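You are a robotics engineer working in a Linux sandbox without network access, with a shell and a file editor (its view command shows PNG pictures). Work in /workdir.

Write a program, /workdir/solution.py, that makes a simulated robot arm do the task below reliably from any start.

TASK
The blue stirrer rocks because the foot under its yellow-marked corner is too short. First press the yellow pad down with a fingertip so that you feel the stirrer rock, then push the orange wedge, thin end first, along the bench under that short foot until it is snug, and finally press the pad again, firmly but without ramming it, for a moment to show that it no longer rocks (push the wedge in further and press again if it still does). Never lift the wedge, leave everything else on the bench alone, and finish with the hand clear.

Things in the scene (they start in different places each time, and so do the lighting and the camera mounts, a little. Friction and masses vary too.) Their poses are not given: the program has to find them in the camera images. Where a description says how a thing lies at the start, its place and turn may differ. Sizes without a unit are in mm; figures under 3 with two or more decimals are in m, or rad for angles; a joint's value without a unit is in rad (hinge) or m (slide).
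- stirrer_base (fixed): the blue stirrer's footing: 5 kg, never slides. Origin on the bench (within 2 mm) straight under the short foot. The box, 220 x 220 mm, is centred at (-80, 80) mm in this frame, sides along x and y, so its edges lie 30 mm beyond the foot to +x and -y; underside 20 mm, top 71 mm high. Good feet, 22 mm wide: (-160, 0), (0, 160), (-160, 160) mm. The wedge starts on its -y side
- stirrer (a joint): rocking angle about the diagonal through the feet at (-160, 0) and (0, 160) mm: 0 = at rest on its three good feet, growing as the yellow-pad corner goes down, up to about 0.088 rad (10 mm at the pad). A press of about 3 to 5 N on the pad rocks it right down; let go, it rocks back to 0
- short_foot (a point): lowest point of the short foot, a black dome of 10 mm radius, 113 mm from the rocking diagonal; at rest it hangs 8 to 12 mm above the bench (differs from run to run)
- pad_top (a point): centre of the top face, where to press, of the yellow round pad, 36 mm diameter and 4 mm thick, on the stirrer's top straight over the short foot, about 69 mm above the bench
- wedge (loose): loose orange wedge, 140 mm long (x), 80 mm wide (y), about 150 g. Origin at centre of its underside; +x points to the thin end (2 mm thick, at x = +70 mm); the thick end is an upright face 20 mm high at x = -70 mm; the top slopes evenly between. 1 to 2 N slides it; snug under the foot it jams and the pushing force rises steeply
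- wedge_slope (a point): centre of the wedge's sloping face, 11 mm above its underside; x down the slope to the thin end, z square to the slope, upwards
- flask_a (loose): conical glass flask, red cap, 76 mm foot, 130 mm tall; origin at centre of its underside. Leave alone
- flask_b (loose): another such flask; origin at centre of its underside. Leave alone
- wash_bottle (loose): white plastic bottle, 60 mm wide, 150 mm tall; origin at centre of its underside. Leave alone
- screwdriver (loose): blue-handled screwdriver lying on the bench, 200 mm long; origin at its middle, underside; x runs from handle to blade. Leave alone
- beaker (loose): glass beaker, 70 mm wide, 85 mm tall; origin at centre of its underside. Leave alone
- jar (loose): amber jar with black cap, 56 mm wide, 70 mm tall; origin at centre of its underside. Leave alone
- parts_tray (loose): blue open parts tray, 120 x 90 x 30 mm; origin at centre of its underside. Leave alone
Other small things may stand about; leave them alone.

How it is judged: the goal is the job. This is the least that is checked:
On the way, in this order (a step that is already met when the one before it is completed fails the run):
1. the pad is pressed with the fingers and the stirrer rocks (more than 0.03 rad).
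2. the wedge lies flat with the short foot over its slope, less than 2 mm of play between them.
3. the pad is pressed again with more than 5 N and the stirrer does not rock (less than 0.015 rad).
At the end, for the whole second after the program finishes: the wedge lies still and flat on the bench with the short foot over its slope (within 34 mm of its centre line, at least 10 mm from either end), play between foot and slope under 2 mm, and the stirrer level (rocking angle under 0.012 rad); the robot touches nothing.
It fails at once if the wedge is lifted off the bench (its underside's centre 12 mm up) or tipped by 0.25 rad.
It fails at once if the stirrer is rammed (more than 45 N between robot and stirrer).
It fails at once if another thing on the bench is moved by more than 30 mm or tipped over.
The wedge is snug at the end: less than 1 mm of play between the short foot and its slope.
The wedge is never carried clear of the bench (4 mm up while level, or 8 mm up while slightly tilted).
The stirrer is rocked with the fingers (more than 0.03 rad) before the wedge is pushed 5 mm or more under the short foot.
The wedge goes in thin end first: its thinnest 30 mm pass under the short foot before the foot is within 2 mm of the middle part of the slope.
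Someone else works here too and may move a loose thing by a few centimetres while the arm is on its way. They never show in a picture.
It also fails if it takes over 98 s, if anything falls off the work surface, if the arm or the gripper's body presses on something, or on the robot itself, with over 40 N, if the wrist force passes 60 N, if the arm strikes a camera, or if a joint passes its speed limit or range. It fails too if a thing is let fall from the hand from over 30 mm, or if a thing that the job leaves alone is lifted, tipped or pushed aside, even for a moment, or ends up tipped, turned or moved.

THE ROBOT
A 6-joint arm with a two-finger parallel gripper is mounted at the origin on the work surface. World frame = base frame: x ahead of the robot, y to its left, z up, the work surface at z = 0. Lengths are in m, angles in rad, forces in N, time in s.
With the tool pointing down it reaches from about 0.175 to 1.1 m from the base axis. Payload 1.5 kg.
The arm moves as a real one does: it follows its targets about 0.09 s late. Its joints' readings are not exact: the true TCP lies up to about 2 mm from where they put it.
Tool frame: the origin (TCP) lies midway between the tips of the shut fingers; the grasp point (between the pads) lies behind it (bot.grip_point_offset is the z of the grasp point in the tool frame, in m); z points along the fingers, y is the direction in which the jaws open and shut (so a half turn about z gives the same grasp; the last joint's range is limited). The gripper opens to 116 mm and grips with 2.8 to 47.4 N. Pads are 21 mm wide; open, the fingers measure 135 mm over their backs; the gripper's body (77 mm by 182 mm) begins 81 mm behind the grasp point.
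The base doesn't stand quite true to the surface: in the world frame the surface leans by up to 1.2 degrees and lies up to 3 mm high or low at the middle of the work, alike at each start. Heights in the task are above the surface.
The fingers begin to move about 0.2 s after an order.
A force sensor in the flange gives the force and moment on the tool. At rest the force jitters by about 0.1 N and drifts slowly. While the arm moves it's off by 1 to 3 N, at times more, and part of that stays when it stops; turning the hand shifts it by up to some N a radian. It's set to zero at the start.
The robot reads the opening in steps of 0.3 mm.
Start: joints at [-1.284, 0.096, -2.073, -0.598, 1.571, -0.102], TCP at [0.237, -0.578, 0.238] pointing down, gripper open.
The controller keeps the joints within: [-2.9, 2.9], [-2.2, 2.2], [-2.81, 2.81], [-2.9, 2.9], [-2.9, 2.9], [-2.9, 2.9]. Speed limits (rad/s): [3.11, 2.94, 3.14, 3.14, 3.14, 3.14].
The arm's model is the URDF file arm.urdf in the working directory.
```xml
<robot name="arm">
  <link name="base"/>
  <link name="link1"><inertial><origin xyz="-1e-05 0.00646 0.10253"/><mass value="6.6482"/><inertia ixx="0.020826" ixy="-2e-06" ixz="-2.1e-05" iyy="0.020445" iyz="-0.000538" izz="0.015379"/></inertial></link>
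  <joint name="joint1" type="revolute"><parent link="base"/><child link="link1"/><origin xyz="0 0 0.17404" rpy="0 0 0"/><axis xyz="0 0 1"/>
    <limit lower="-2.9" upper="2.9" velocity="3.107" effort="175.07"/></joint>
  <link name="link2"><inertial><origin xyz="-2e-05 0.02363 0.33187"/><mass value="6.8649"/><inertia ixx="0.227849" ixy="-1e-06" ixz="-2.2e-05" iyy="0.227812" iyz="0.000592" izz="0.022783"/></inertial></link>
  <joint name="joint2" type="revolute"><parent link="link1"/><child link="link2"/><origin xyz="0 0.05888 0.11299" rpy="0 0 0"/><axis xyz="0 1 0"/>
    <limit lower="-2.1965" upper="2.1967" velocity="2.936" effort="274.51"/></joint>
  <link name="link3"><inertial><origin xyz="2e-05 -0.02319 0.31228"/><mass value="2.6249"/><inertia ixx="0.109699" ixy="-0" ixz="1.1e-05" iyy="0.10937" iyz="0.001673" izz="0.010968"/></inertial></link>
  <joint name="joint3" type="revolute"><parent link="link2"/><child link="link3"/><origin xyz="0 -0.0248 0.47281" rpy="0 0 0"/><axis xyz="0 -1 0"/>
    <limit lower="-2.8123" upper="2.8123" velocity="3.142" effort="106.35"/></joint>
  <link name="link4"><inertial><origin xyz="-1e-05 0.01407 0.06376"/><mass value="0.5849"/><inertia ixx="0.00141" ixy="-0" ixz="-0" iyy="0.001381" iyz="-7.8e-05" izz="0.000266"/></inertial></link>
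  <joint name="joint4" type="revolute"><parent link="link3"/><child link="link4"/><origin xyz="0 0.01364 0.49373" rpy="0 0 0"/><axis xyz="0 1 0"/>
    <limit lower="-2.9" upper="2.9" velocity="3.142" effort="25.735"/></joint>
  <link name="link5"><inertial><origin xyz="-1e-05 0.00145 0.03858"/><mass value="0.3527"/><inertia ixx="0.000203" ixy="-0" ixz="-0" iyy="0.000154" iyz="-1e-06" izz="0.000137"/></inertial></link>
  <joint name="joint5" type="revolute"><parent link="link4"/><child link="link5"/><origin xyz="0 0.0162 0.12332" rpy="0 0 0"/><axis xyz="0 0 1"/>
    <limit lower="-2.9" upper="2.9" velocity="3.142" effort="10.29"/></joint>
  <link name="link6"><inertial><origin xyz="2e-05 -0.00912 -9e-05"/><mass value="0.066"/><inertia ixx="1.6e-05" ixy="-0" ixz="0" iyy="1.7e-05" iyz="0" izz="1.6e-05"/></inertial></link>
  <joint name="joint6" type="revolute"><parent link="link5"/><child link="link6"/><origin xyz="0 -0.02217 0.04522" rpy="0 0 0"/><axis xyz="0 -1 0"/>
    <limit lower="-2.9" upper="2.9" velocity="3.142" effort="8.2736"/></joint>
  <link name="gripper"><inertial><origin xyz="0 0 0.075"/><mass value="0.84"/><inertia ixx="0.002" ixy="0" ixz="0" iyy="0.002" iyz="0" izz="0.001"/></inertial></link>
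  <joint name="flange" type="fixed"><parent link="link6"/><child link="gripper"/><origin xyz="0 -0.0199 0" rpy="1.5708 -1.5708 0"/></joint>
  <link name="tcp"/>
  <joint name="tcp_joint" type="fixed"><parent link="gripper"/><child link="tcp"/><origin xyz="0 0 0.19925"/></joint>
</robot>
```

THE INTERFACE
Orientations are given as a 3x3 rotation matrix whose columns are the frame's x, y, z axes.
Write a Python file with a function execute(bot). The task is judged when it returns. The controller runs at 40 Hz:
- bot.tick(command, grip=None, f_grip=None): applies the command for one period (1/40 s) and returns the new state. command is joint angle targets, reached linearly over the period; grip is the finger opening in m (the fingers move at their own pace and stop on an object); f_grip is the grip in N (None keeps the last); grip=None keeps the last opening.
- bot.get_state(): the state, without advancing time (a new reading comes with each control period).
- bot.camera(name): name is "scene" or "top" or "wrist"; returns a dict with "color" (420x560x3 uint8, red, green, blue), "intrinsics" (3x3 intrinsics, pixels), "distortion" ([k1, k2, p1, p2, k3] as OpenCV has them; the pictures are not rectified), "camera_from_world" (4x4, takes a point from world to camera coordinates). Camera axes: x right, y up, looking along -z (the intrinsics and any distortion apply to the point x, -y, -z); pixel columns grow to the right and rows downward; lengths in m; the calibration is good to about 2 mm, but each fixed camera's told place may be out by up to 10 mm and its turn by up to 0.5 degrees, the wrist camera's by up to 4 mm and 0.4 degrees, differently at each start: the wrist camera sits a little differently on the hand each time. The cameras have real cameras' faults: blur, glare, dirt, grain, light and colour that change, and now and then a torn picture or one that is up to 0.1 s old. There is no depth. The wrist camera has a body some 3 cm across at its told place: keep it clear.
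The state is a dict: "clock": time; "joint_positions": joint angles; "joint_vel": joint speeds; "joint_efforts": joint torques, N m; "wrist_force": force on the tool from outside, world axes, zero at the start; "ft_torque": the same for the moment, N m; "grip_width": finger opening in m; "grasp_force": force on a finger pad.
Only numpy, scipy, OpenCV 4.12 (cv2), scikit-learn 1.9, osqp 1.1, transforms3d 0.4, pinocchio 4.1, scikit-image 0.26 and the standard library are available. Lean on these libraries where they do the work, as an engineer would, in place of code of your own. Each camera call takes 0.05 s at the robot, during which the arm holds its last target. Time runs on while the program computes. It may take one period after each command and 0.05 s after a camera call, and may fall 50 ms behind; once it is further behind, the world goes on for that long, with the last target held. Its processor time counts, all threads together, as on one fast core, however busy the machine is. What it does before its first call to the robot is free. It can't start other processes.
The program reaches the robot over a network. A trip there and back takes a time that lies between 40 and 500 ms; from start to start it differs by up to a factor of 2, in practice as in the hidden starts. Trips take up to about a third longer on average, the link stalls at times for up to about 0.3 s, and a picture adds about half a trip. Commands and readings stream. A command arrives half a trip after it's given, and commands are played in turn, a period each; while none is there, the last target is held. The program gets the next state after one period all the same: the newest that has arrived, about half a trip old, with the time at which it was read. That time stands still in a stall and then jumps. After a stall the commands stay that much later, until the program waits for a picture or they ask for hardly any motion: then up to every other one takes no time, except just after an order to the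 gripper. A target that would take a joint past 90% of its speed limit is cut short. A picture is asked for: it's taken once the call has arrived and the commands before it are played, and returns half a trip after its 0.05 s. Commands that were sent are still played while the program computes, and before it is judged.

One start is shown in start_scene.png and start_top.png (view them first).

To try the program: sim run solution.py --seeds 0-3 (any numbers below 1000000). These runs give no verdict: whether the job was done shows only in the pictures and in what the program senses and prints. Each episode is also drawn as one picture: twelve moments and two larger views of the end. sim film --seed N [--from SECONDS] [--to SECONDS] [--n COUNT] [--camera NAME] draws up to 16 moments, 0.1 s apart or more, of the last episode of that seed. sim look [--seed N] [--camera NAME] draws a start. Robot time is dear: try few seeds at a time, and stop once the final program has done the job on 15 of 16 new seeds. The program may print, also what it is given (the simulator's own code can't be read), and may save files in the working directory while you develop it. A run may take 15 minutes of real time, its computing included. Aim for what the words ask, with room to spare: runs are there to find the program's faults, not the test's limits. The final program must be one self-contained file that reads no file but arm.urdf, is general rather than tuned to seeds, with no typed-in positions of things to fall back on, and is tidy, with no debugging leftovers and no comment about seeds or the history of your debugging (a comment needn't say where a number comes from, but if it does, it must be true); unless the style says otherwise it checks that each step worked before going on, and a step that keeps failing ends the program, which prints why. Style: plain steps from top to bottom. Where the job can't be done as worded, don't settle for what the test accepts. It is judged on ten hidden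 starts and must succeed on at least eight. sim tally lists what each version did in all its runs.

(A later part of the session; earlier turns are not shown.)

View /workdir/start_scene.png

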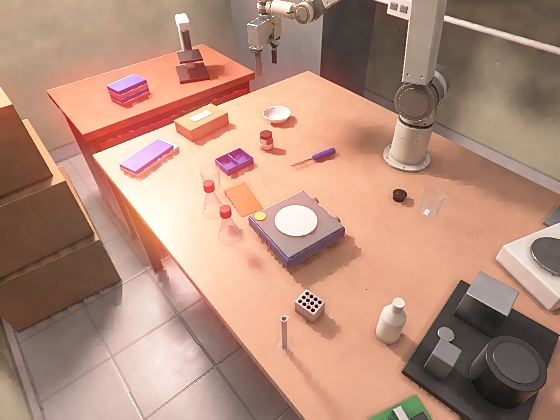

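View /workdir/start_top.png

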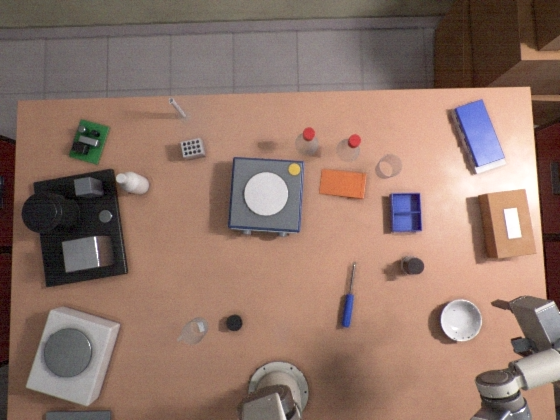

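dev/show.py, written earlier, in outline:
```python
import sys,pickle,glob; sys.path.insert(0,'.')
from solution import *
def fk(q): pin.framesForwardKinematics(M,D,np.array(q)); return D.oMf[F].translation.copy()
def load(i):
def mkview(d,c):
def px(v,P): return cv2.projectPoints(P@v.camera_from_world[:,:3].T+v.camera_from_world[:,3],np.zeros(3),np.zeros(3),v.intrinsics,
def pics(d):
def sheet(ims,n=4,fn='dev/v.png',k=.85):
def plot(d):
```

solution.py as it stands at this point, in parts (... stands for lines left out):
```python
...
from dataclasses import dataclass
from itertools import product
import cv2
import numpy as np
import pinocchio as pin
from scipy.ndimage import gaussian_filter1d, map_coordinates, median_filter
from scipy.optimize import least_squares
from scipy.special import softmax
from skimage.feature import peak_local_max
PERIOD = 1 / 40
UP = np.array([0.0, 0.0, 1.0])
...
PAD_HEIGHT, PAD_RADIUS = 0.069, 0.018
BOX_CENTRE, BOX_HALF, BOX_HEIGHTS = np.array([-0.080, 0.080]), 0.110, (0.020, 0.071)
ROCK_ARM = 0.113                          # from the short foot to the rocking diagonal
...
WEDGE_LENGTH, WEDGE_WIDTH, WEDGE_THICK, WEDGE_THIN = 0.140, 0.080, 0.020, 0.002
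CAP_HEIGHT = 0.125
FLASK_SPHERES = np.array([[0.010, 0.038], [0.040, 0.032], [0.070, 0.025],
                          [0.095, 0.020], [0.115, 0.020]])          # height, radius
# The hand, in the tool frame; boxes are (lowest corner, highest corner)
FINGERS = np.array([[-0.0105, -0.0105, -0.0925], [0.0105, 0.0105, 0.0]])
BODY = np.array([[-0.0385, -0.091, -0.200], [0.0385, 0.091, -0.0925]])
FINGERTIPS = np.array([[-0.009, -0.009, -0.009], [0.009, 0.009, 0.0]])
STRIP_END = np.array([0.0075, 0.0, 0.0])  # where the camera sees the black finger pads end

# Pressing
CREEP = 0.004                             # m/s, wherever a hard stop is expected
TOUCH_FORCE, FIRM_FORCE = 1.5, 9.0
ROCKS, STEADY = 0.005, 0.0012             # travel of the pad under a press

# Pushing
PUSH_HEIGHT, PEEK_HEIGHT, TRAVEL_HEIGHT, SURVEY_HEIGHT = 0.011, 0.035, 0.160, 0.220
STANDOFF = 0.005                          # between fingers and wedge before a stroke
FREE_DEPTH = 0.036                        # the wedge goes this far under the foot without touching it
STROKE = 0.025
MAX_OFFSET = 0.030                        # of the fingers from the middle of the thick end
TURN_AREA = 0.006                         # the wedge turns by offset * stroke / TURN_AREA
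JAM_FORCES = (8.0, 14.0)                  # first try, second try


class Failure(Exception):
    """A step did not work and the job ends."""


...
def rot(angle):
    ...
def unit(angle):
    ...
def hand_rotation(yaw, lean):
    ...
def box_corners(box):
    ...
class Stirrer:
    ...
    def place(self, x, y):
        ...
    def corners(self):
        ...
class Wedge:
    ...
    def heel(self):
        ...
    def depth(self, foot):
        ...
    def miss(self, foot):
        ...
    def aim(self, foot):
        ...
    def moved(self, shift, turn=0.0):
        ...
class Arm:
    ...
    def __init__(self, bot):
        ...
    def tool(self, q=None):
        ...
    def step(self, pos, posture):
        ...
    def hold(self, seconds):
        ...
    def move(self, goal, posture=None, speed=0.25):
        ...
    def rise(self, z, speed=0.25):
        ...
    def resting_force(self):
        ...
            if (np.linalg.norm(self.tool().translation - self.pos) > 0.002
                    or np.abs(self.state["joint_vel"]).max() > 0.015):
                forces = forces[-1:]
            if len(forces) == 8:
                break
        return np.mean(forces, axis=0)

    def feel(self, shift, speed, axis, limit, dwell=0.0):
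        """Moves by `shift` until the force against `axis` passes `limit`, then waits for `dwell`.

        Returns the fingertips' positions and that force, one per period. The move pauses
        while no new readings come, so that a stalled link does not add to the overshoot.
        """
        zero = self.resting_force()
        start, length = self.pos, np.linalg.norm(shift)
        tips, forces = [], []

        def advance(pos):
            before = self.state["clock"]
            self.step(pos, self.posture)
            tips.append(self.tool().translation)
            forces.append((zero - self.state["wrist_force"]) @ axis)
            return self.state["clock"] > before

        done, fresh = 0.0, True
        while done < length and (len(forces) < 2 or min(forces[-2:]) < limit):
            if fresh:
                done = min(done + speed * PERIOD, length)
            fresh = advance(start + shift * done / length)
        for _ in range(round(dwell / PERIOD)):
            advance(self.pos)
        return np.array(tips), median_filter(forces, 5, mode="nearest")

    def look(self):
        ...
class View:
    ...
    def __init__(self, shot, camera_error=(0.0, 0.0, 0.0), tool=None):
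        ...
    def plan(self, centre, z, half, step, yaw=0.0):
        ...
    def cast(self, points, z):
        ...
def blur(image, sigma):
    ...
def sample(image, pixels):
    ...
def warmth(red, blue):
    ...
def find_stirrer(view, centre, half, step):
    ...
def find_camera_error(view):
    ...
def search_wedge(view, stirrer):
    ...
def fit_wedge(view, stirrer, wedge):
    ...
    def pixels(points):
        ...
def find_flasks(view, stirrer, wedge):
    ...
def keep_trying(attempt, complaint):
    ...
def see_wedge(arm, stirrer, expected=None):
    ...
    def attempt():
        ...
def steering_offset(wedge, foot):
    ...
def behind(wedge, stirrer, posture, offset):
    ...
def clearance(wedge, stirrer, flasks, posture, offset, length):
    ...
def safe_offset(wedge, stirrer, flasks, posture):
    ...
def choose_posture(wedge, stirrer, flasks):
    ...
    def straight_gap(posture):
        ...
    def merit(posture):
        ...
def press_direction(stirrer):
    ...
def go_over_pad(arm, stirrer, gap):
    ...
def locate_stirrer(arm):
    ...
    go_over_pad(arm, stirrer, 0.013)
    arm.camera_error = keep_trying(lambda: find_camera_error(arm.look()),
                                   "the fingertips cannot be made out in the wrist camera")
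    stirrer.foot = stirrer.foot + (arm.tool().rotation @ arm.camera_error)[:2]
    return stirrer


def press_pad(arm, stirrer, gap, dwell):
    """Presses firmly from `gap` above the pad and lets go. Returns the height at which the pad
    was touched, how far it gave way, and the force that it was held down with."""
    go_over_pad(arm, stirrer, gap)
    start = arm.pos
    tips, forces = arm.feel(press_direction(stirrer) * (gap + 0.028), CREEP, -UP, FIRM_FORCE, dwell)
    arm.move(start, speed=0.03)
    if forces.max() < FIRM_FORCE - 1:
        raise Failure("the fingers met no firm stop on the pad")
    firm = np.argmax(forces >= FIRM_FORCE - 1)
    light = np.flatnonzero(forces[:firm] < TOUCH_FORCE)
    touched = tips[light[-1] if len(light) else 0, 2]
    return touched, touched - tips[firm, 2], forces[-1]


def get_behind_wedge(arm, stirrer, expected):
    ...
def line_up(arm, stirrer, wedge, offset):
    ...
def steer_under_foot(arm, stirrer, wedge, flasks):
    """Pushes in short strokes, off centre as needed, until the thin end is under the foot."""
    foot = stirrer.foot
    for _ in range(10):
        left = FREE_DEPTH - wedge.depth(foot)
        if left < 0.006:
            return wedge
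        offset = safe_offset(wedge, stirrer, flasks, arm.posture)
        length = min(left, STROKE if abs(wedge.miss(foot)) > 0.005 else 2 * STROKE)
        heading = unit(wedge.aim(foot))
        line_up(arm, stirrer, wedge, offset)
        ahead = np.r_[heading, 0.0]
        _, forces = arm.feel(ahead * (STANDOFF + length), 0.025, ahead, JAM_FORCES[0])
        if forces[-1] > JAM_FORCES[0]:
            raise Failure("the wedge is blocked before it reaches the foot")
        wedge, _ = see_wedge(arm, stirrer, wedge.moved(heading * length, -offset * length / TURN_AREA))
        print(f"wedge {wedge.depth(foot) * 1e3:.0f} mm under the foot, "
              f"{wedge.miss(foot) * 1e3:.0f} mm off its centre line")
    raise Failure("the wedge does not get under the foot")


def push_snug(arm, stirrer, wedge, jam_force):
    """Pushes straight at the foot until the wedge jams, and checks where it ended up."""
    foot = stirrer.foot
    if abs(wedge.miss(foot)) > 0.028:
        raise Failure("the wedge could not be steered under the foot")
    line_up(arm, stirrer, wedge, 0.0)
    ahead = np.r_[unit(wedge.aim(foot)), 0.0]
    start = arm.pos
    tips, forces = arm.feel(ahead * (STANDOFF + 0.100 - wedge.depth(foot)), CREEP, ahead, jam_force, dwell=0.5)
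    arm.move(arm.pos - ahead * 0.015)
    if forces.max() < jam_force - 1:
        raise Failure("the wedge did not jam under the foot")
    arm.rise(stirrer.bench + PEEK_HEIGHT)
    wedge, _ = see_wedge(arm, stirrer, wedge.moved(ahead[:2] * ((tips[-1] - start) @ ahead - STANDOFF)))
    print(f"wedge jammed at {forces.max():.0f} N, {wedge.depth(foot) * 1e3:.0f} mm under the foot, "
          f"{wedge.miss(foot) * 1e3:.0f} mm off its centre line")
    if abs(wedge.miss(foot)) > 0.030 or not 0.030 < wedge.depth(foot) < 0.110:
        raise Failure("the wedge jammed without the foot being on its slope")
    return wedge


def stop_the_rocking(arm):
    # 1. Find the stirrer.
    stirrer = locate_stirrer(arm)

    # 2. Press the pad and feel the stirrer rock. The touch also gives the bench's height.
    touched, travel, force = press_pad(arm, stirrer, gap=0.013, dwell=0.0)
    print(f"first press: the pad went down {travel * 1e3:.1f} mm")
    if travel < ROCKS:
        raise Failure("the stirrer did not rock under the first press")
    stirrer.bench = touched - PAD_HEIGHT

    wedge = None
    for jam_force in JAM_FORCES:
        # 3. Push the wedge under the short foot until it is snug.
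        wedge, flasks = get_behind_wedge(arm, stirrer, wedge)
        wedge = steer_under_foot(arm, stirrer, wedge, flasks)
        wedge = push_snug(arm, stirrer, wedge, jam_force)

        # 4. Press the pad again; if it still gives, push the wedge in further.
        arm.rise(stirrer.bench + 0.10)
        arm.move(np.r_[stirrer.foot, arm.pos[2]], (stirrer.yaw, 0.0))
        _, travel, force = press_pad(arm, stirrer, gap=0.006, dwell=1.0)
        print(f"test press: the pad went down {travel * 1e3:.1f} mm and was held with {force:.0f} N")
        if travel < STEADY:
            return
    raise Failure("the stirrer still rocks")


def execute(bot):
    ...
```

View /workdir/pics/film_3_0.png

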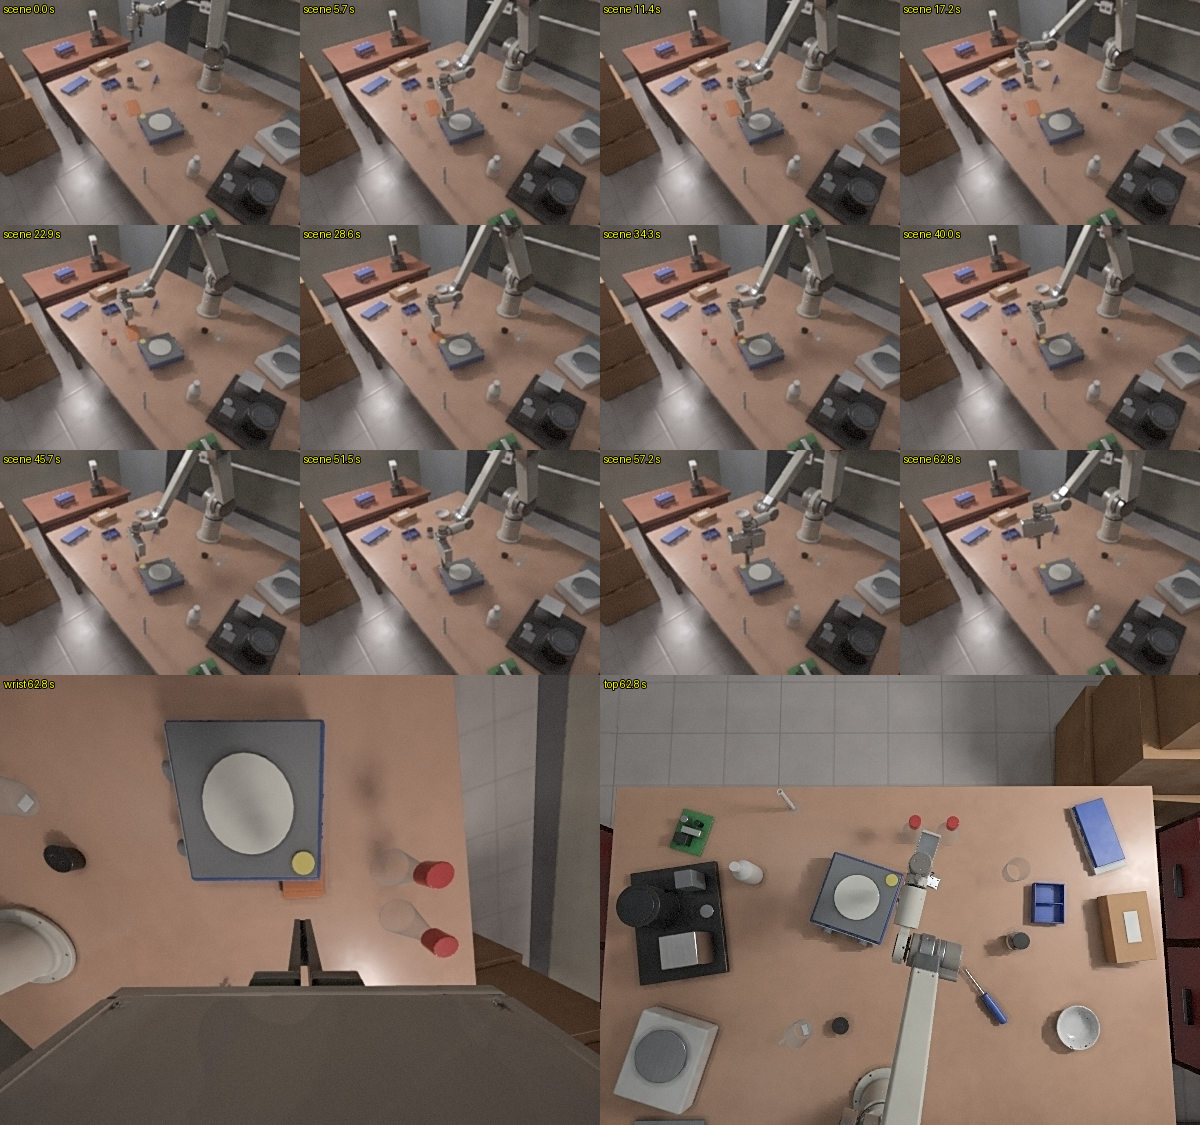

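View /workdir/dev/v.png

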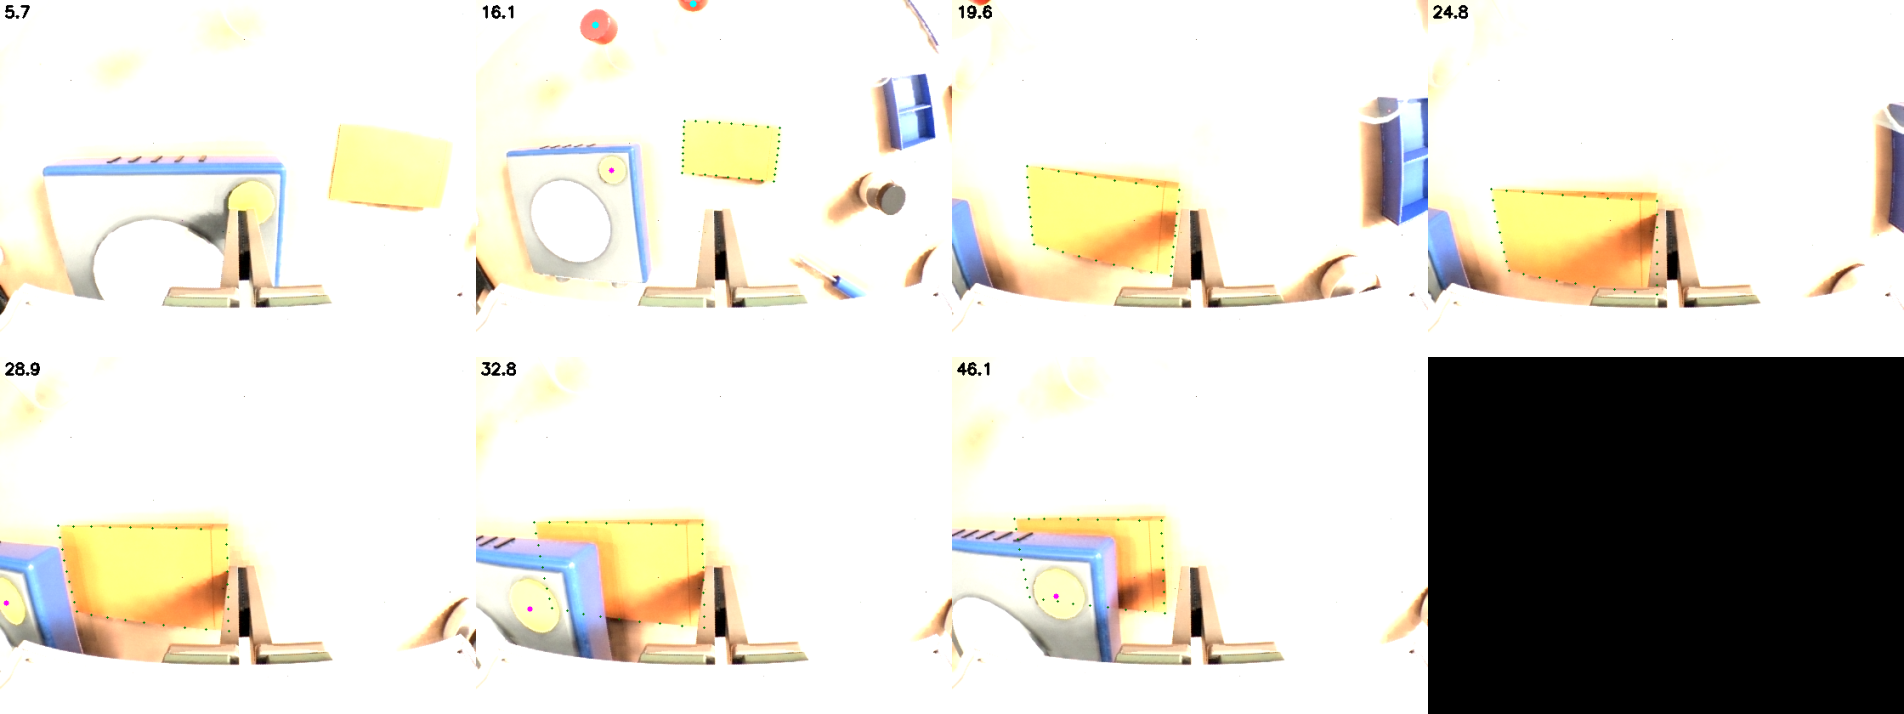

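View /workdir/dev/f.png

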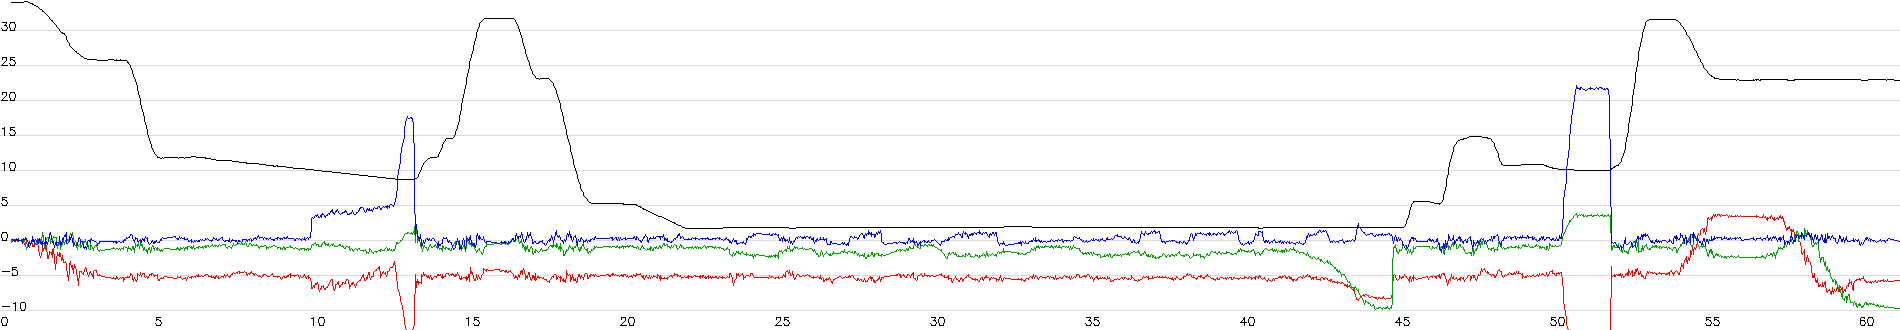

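```bash
cd /workdir; python3 - <<'E'
import sys; sys.path.insert(0,'dev')
from show import *
np.set_printoptions(precision=2)
d=load(-1)
trace(d,9.5,10.1,2);print();trace(d,12.2,13.3,2);print();trace(d,40.5,45,5);print();trace(d,49.6,52,3)
for c in d['calls']:
    if c[0] in('press_pad',): print(c[4])
    if c[0]=='fit_wedge': print(c[4][1]*1e3,np.degrees(c[4][2]), 'from', c[3][2][1]*1e3,np.degrees(c[3][2][2]))
    if c[0]=='line_up': print('offset',c[3][3])
E
```

```text
9.52 [634.42 -19.74  70.99] [633.95 -19.21  71.75] [-5.14 -1.2  -0.04]
9.57 [634.47 -19.84  70.82] [633.91 -19.29  71.53] [-5.05 -1.15  0.25]
9.62 [634.51 -19.93  70.65] [633.93 -19.37  71.35] [-4.96 -1.21  0.21]
9.67 [634.56 -20.03  70.48] [634.04 -19.48  71.2 ] [-5.46 -1.5   0.26]
9.72 [634.6  -20.12  70.31] [634.35 -19.6   71.22] [-5.34 -1.39 -0.03]
9.77 [634.65 -20.21  70.14] [634.66 -19.74  71.23] [-5.41 -1.25  0.27]
9.82 [634.7  -20.31  69.97] [634.79 -19.83  71.11] [-4.96 -1.28  0.06]
9.87 [634.74 -20.4   69.8 ] [634.79 -19.91  70.94] [-5.2  -1.34 -0.01]
9.92 [634.79 -20.49  69.62] [634.78 -20.02  70.72] [-5.15 -1.26  0.35]
9.97 [634.83 -20.59  69.45] [634.76 -20.1   70.51] [-5.47 -1.51  0.09]
10.02 [634.88 -20.68  69.28] [634.76 -20.2   70.31] [-5.54 -1.42  0.32]
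10.07 [634.92 -20.78  69.11] [634.78 -20.25  70.13] [-6.92 -0.8   3.  ]

12.22 [636.89 -24.8   61.77] [636.81 -24.36  62.87] [-4.1  -1.56  4.72]
12.27 [636.93 -24.9   61.6 ] [636.88 -24.43  62.7 ] [-5.   -1.68  4.47]
12.32 [636.98 -24.99  61.43] [636.94 -24.52  62.53] [-5.   -1.43  4.34]
12.37 [637.03 -25.08  61.26] [636.98 -24.62  62.34] [-4.48 -1.54  4.82]
12.42 [637.07 -25.18  61.09] [637.04 -24.74  62.18] [-4.77 -1.47  4.57]
12.47 [637.12 -25.27  60.92] [637.09 -24.82  61.99] [-5.22 -1.11  4.68]
12.52 [637.16 -25.37  60.75] [637.15 -24.91  61.85] [-4.49 -1.45  4.45]
12.57 [637.21 -25.46  60.58] [637.15 -24.98  61.64] [-4.36 -1.29  4.66]
12.62 [637.25 -25.55  60.41] [637.21 -25.1   61.48] [-3.99 -1.47  5.03]
12.67 [637.3  -25.65  60.24] [637.23 -25.21  61.3 ] [-3.98 -1.62  4.91]
12.72 [637.35 -25.74  60.07] [637.23 -25.26  61.11] [-3.44 -1.35  4.81]
12.77 [637.39 -25.83  59.9 ] [637.32 -25.34  60.98] [-3.93 -1.19  5.55]
12.82 [637.44 -25.93  59.72] [637.4  -25.41  60.87] [-6.31 -0.48  7.38]
12.87 [637.48 -26.02  59.55] [637.46 -25.44  60.77] [-7.19 -0.47  9.72]
12.92 [637.47 -26.    59.59] [637.46 -25.49  60.65] [-8.25 -0.22 11.03]
12.97 [637.41 -25.87  59.83] [637.51 -25.52  60.57] [-9.01 -0.06 12.86]
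13.02 [637.25 -25.55  60.41] [637.54 -25.54  60.5 ] [-10.57   0.48  13.93]
13.07 [636.99 -25.01  61.4 ] [637.58 -25.59  60.4 ] [-11.62   0.8   15.85]
13.12 [636.61 -24.24  62.8 ] [637.62 -25.62  60.34] [-12.84   0.94  17.26]
13.17 [636.14 -23.26  64.59] [637.64 -25.65  60.31] [-12.98   1.08  17.45]
13.22 [635.58 -22.11  66.68] [637.6  -25.61  60.29] [-13.04   0.9   17.43]
13.27 [634.96 -20.85  68.98] [637.63 -25.64  60.3 ] [-13.01   0.95  17.37]

40.51 [ 609.87 -108.72   12.31] [ 609.45 -109.67   12.31] [-5.57 -2.17  0.95]
40.63 [ 610.   -108.24   12.31] [ 609.39 -109.14   11.96] [-5.54 -1.76  1.17]
40.76 [ 610.14 -107.76   12.31] [ 609.48 -108.66   11.94] [-5.65 -1.71  0.85]
40.88 [ 610.28 -107.28   12.31] [ 610.03 -108.23   12.2 ] [-5.81 -1.17 -0.04]
41.00 [ 610.42 -106.8    12.31] [ 610.2  -107.76   12.26] [-5.85 -1.41 -0.33]
41.13 [ 610.56 -106.32   12.31] [ 610.26 -107.34   12.24] [-5.59 -1.37 -0.12]
41.26 [ 610.7  -105.84   12.31] [ 610.34 -106.88   12.24] [-5.29 -1.56 -0.17]
41.38 [ 610.84 -105.36   12.31] [ 610.42 -106.38   12.25] [-5.25 -1.74 -0.39]
41.51 [ 610.98 -104.88   12.31] [ 610.5  -105.91   12.23] [-5.47 -1.42 -0.47]
41.63 [ 611.12 -104.4    12.31] [ 610.6  -105.37   12.25] [-5.44 -1.31 -0.54]
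41.76 [ 611.25 -103.92   12.31] [ 610.82 -104.95   12.31] [-5.6  -1.11 -0.43]
41.88 [ 611.39 -103.43   12.31] [ 611.56 -104.58   12.71] [-5.67 -1.53 -0.41]
42.01 [ 611.53 -102.95   12.31] [ 611.68 -104.13   12.71] [-5.33 -1.8  -0.47]
42.13 [ 611.67 -102.47   12.31] [ 611.76 -103.63   12.71] [-5.15 -2.02 -0.41]
42.25 [ 611.81 -101.99   12.31] [ 611.68 -103.18   12.33] [-5.04 -2.29  0.46]
42.38 [ 611.95 -101.51   12.31] [ 611.73 -102.67   12.25] [-5.69 -2.43  0.75]
42.50 [ 612.09 -101.03   12.31] [ 611.81 -102.22   12.25] [-5.58 -2.76  0.84]
42.62 [ 612.23 -100.55   12.31] [ 611.87 -101.71   12.23] [-5.66 -3.07  1.21]
42.76 [ 612.36 -100.07   12.31] [ 611.96 -101.22   12.24] [-5.59 -3.3   1.19]
42.88 [612.5  -99.59  12.31] [ 612.15 -100.81   12.27] [-5.75 -3.3   0.59]
43.01 [612.64 -99.11  12.31] [ 612.34 -100.34   12.31] [-6.09 -3.59 -0.32]
43.13 [612.78 -98.63  12.31] [612.39 -99.87  12.28] [-6.02 -4.34 -0.15]
43.26 [612.92 -98.15  12.31] [612.46 -99.48  12.32] [-6.17 -4.75 -0.11]
43.38 [613.06 -97.67  12.31] [612.53 -99.08  12.33] [-6.35 -4.9  -0.46]
43.51 [613.2  -97.19  12.31] [612.61 -98.62  12.33] [-6.72 -5.79 -0.21]
43.63 [613.34 -96.71  12.31] [612.69 -98.15  12.32] [-6.87 -6.78 -0.12]
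43.76 [613.48 -96.23  12.31] [612.82 -97.79  12.33] [-7.84 -6.71  0.13]
43.88 [613.61 -95.75  12.31] [613.21 -97.63  12.29] [-8.43 -7.73  1.78]
44.01 [613.64 -95.65  12.31] [613.38 -97.43  12.32] [-7.82 -8.58  1.1 ]
44.13 [613.7  -95.46  12.31] [613.53 -97.21  12.34] [-7.9  -8.88  0.81]
44.26 [613.7  -95.46  12.31] [613.54 -97.17  12.32] [-8.12 -9.45  0.86]
44.38 [613.7  -95.46  12.31] [613.62 -96.96  12.33] [-8.27 -9.87  0.45]
44.51 [613.7  -95.46  12.31] [613.63 -96.94  12.34] [-8.28 -9.75  0.62]
44.63 [613.46 -96.3   12.31] [613.64 -96.92  12.33] [-8.38 -9.9   0.83]
44.76 [ 611.36 -103.56   12.31] [613.62 -96.92  12.33] [-8.37 -9.74  0.77]
44.88 [ 609.61 -109.59   12.31] [613.62 -96.95  12.33] [-8.35 -9.62  0.66]

49.62 [634.17 -19.23  73.23] [634.03 -17.69  75.74] [-4.99 -0.95 -0.15]
49.70 [634.24 -19.37  72.98] [634.15 -17.71  75.82] [-4.96 -1.15  0.17]
49.77 [634.31 -19.51  72.72] [634.22 -17.73  75.67] [-4.98 -0.95  0.01]
49.84 [634.38 -19.65  72.47] [634.05 -17.68  74.94] [-5.02 -1.14 -0.02]
49.92 [634.44 -19.79  72.21] [633.72 -17.67  73.75] [-4.71 -0.95  0.38]
50.00 [634.51 -19.93  71.95] [633.5  -17.6   72.85] [-4.83 -1.25  0.32]
50.08 [634.58 -20.07  71.7 ] [633.36 -17.88  72.19] [-4.55 -0.92 -0.12]
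50.15 [634.65 -20.21  71.44] [633.25 -18.48  71.68] [-4.85 -0.94  0.19]
50.23 [634.72 -20.35  71.19] [633.22 -19.06  71.3 ] [-5.05 -0.96  0.16]
50.30 [634.79 -20.5   70.93] [633.17 -19.5   70.92] [-4.71 -0.95 -0.06]
50.38 [634.86 -20.64  70.67] [633.16 -19.83  70.63] [-4.63 -0.81  0.28]
50.45 [634.92 -20.78  70.42] [633.18 -19.96  70.37] [-7.33  0.93  4.19]
50.52 [634.99 -20.92  70.16] [633.23 -20.02  70.29] [-10.29   1.26   7.41]
50.60 [635.06 -21.06  69.91] [633.26 -20.05  70.2 ] [-12.69   1.9   11.12]
50.67 [635.06 -21.06  69.91] [633.29 -20.08  70.13] [-15.22   2.72  14.23]
50.73 [635.06 -21.06  69.91] [633.29 -20.11  70.06] [-17.77   2.88  17.35]
50.73 [635.06 -21.06  69.91] [633.29 -20.11  70.06] [-17.77   2.88  17.35]
50.90 [635.06 -21.06  69.91] [633.32 -20.18  69.86] [-21.19   3.35  21.67]
50.98 [635.06 -21.06  69.91] [633.35 -20.2   69.9 ] [-21.09   3.63  21.52]
51.05 [635.06 -21.06  69.91] [633.34 -20.2   69.89] [-21.04   3.58  21.85]
51.12 [635.06 -21.06  69.91] [633.36 -20.2   69.92] [-20.96   3.3   21.48]
51.20 [635.06 -21.06  69.91] [633.33 -20.2   69.87] [-21.08   3.41  21.42]
51.27 [635.06 -21.06  69.91] [633.3  -20.21  69.86] [-21.19   3.53  21.68]
51.35 [635.06 -21.06  69.91] [633.34 -20.22  69.89] [-21.04   3.46  21.51]
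51.42 [635.06 -21.06  69.91] [633.34 -20.19  69.9 ] [-21.22   3.54  21.53]
51.50 [635.06 -21.06  69.91] [633.33 -20.2   69.88] [-21.08   3.43  21.63]
51.58 [635.06 -21.06  69.91] [633.35 -20.21  69.9 ] [-20.87   3.71  21.69]
51.65 [634.96 -20.85  70.28] [633.33 -20.19  69.88] [-21.05   3.57  21.76]
51.73 [634.2  -19.3   73.11] [633.32 -20.17  69.86] [-21.07   3.58  21.64]
51.80 [633.45 -17.75  75.94] [633.34 -20.22  69.89] [-21.05   3.46  21.62]
51.88 [633.35 -17.54  76.32] [633.31 -20.2   69.88] [-21.14   3.55  21.62]
51.95 [633.35 -17.54  77.04] [633.33 -20.21  69.91] [-20.08   3.36  19.86]
[np.float64(0.07030705204054433), np.float64(0.009521570725831152), np.float64(9.895374601310477)]
[ 597.42 -176.78] 67.5891582950327 from [ 591.43 -176.7 ] 63.0
[ 596.87 -178.6 ] 67.3792206369171 from [ 597.42 -176.78] 67.5891582950327
offset -0.026495439880457106
[ 596.75 -154.31] 73.14338467273696 from [ 596.6  -152.03] 73.70454097647043
offset -0.0024559245521995083
[ 610.15 -104.09] 74.2673911721801 from [ 609.38 -105.91] 74.31600226976687
offset 0.001988971079890973
[624.94 -54.09] 74.18885175269088 from [625.22 -56.41] 73.31772743508569
offset 0.0
[635.15 -18.39] 74.06594722378222 from [634.6  -20.67] 74.18885175269088
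[np.float64(0.07045818650418756), np.float64(0.00021114401378188874), np.float64(21.12887765777348)]
```

```bash
cd /workdir; python3 - <<'E'
s=open('solution.py').read()
def rep(a,b):
    global s
    assert s.count(a)==1,a
    s=s.replace(a,b)
rep('''CREEP = 0.004                             # m/s, wherever a hard stop is expected
''','''APPROACH_SPEED, PRESS_SPEED = 0.004, 0.0018          # m/s, before and after the pad is touched
''')
rep('ROCKS, STEADY = 0.005, 0.0012 ','ROCKS, STEADY = 0.005, 0.0008 ')
rep('STANDOFF = 0.005 ','STANDOFF = 0.006 ')
rep('JAM_FORCES = (8.0, 14.0)                  # first try, second try','STROKE_SPEED, JAM_SPEED = 0.025, 0.004    # m/s\nJAM_FORCES = (7.0, 11.0)                  # first try, second try')
rep('''    def feel(self, shift, speed, axis, limit, dwell=0.0):
        """Moves by `shift` until the force against `axis` passes `limit`, then waits for `dwell`.

        Returns''','''    def feel(self, shift, speed, axis, limit, dwell=0.0, loaded_speed=None):
        """Moves by `shift` until the force against `axis` passes `limit`, then waits for `dwell`.
        While something is being touched, it moves at `loaded_speed` if that is given.

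        Returns''')
rep('''            if fresh:
                done = min(done + speed * PERIOD, length)
''','''            loaded = loaded_speed and forces and forces[-1] > TOUCH_FORCE
            if fresh:
                done = min(done + (loaded_speed if loaded else speed) * PERIOD, length)
''')
rep('''def press_pad(arm, stirrer, gap, dwell):''','''def press_pad(arm, stirrer, gap, speed, dwell):''')
rep('''    tips, forces = arm.feel(press_direction(stirrer) * (gap + 0.028), CREEP, -UP, FIRM_FORCE, dwell)''',
'''    shift = press_direction(stirrer) * (gap + 0.028)
    tips, forces = arm.feel(shift, speed, -UP, FIRM_FORCE, dwell, PRESS_SPEED)''')
rep('''length), 0.025, ahead, JAM_FORCES[0])
''','''length), STROKE_SPEED, ahead, JAM_FORCES[0])
        arm.move(arm.pos - ahead * STANDOFF)
''')
rep('''    tips, forces = arm.feel(ahead * (STANDOFF + 0.100 - wedge.depth(foot)), CREEP, ahead, jam_force, dwell=0.5)''',
'''    shift = ahead * (STANDOFF + 0.100 - wedge.depth(foot))
    tips, forces = arm.feel(shift, JAM_SPEED, ahead, jam_force, dwell=0.5)''')
rep('gap=0.013, dwell=0.0)','gap=0.013, speed=APPROACH_SPEED, dwell=0.0)')
rep('gap=0.006, dwell=1.0)','gap=0.005, speed=PRESS_SPEED, dwell=1.0)')
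open('solution.py','w').write(s)
E
cat > dev/extra.py <<'E'
def _extra(bot):
    bot.camera('top')
E
cat solution.py dev/rec.py dev/extra.py > dev/run.py; for s in 9 48 73; do sim run dev/run.py --seeds $s; done; python3 dev/show.py -3 -2 -1
```

View /workdir/dev/v.png

View /workdir/dev/f.png

```text
seed 9: ran (65.14 s)
  peaks (forces smoothed over 0.04 s; joint_speed as a share of its limit): {'wrist_N': 18.36, 'joint_speed': 0.29}
  printed:
    first press: the pad went down 9.5 mm
    wedge -60 mm under the foot, 8 mm off its centre line
    wedge -37 mm under the foot, -2 mm off its centre line
    wedge 15 mm under the foot, 0 mm off its centre line
    wedge 38 mm under the foot, -2 mm off its centre line
    wedge jammed at 9 N, 82 mm under the foot, -1 mm off its centre line
    test press: the pad went down 0.2 mm and was held with 15 N
    done: the stirrer no longer rocks
    dev/rec/1799220067831640863.pkl
seed 9 drawn, picture: /workdir/pics/film_4_9.png
1 run
seed 48: ran (66.02 s)
  peaks (forces smoothed over 0.04 s; joint_speed as a share of its limit): {'wrist_N': 22.43, 'joint_speed': 0.28}
  printed:
    first press: the pad went down 9.6 mm
    wedge -60 mm under the foot, 4 mm off its centre line
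    wedge -9 mm under the foot, -2 mm off its centre line
    wedge 37 mm under the foot, 0 mm off its centre line
    wedge jammed at 9 N, 74 mm under the foot, 0 mm off its centre line
    test press: the pad went down 0.2 mm and was held with 18 N
    done: the stirrer no longer rocks
    dev/rec/1799220130648136461.pkl
seed 48 drawn, picture: /workdir/pics/film_5_48.png
1 run
seed 73: ran (56.85 s, 0.05 s of it while the program computed)
  peaks (forces smoothed over 0.04 s; joint_speed as a share of its limit): {'wrist_N': 14.51, 'joint_speed': 0.28}
  printed:
    first press: the pad went down 9.5 mm
    wedge -34 mm under the foot, -4 mm off its centre line
    wedge 17 mm under the foot, 0 mm off its centre line
    wedge 38 mm under the foot, -1 mm off its centre line
    stopped: the wedge cannot be made out in the wrist camera
    dev/rec/1799220187351202353.pkl
seed 73 drawn, picture: /workdir/pics/film_6_73.png
1 run
```

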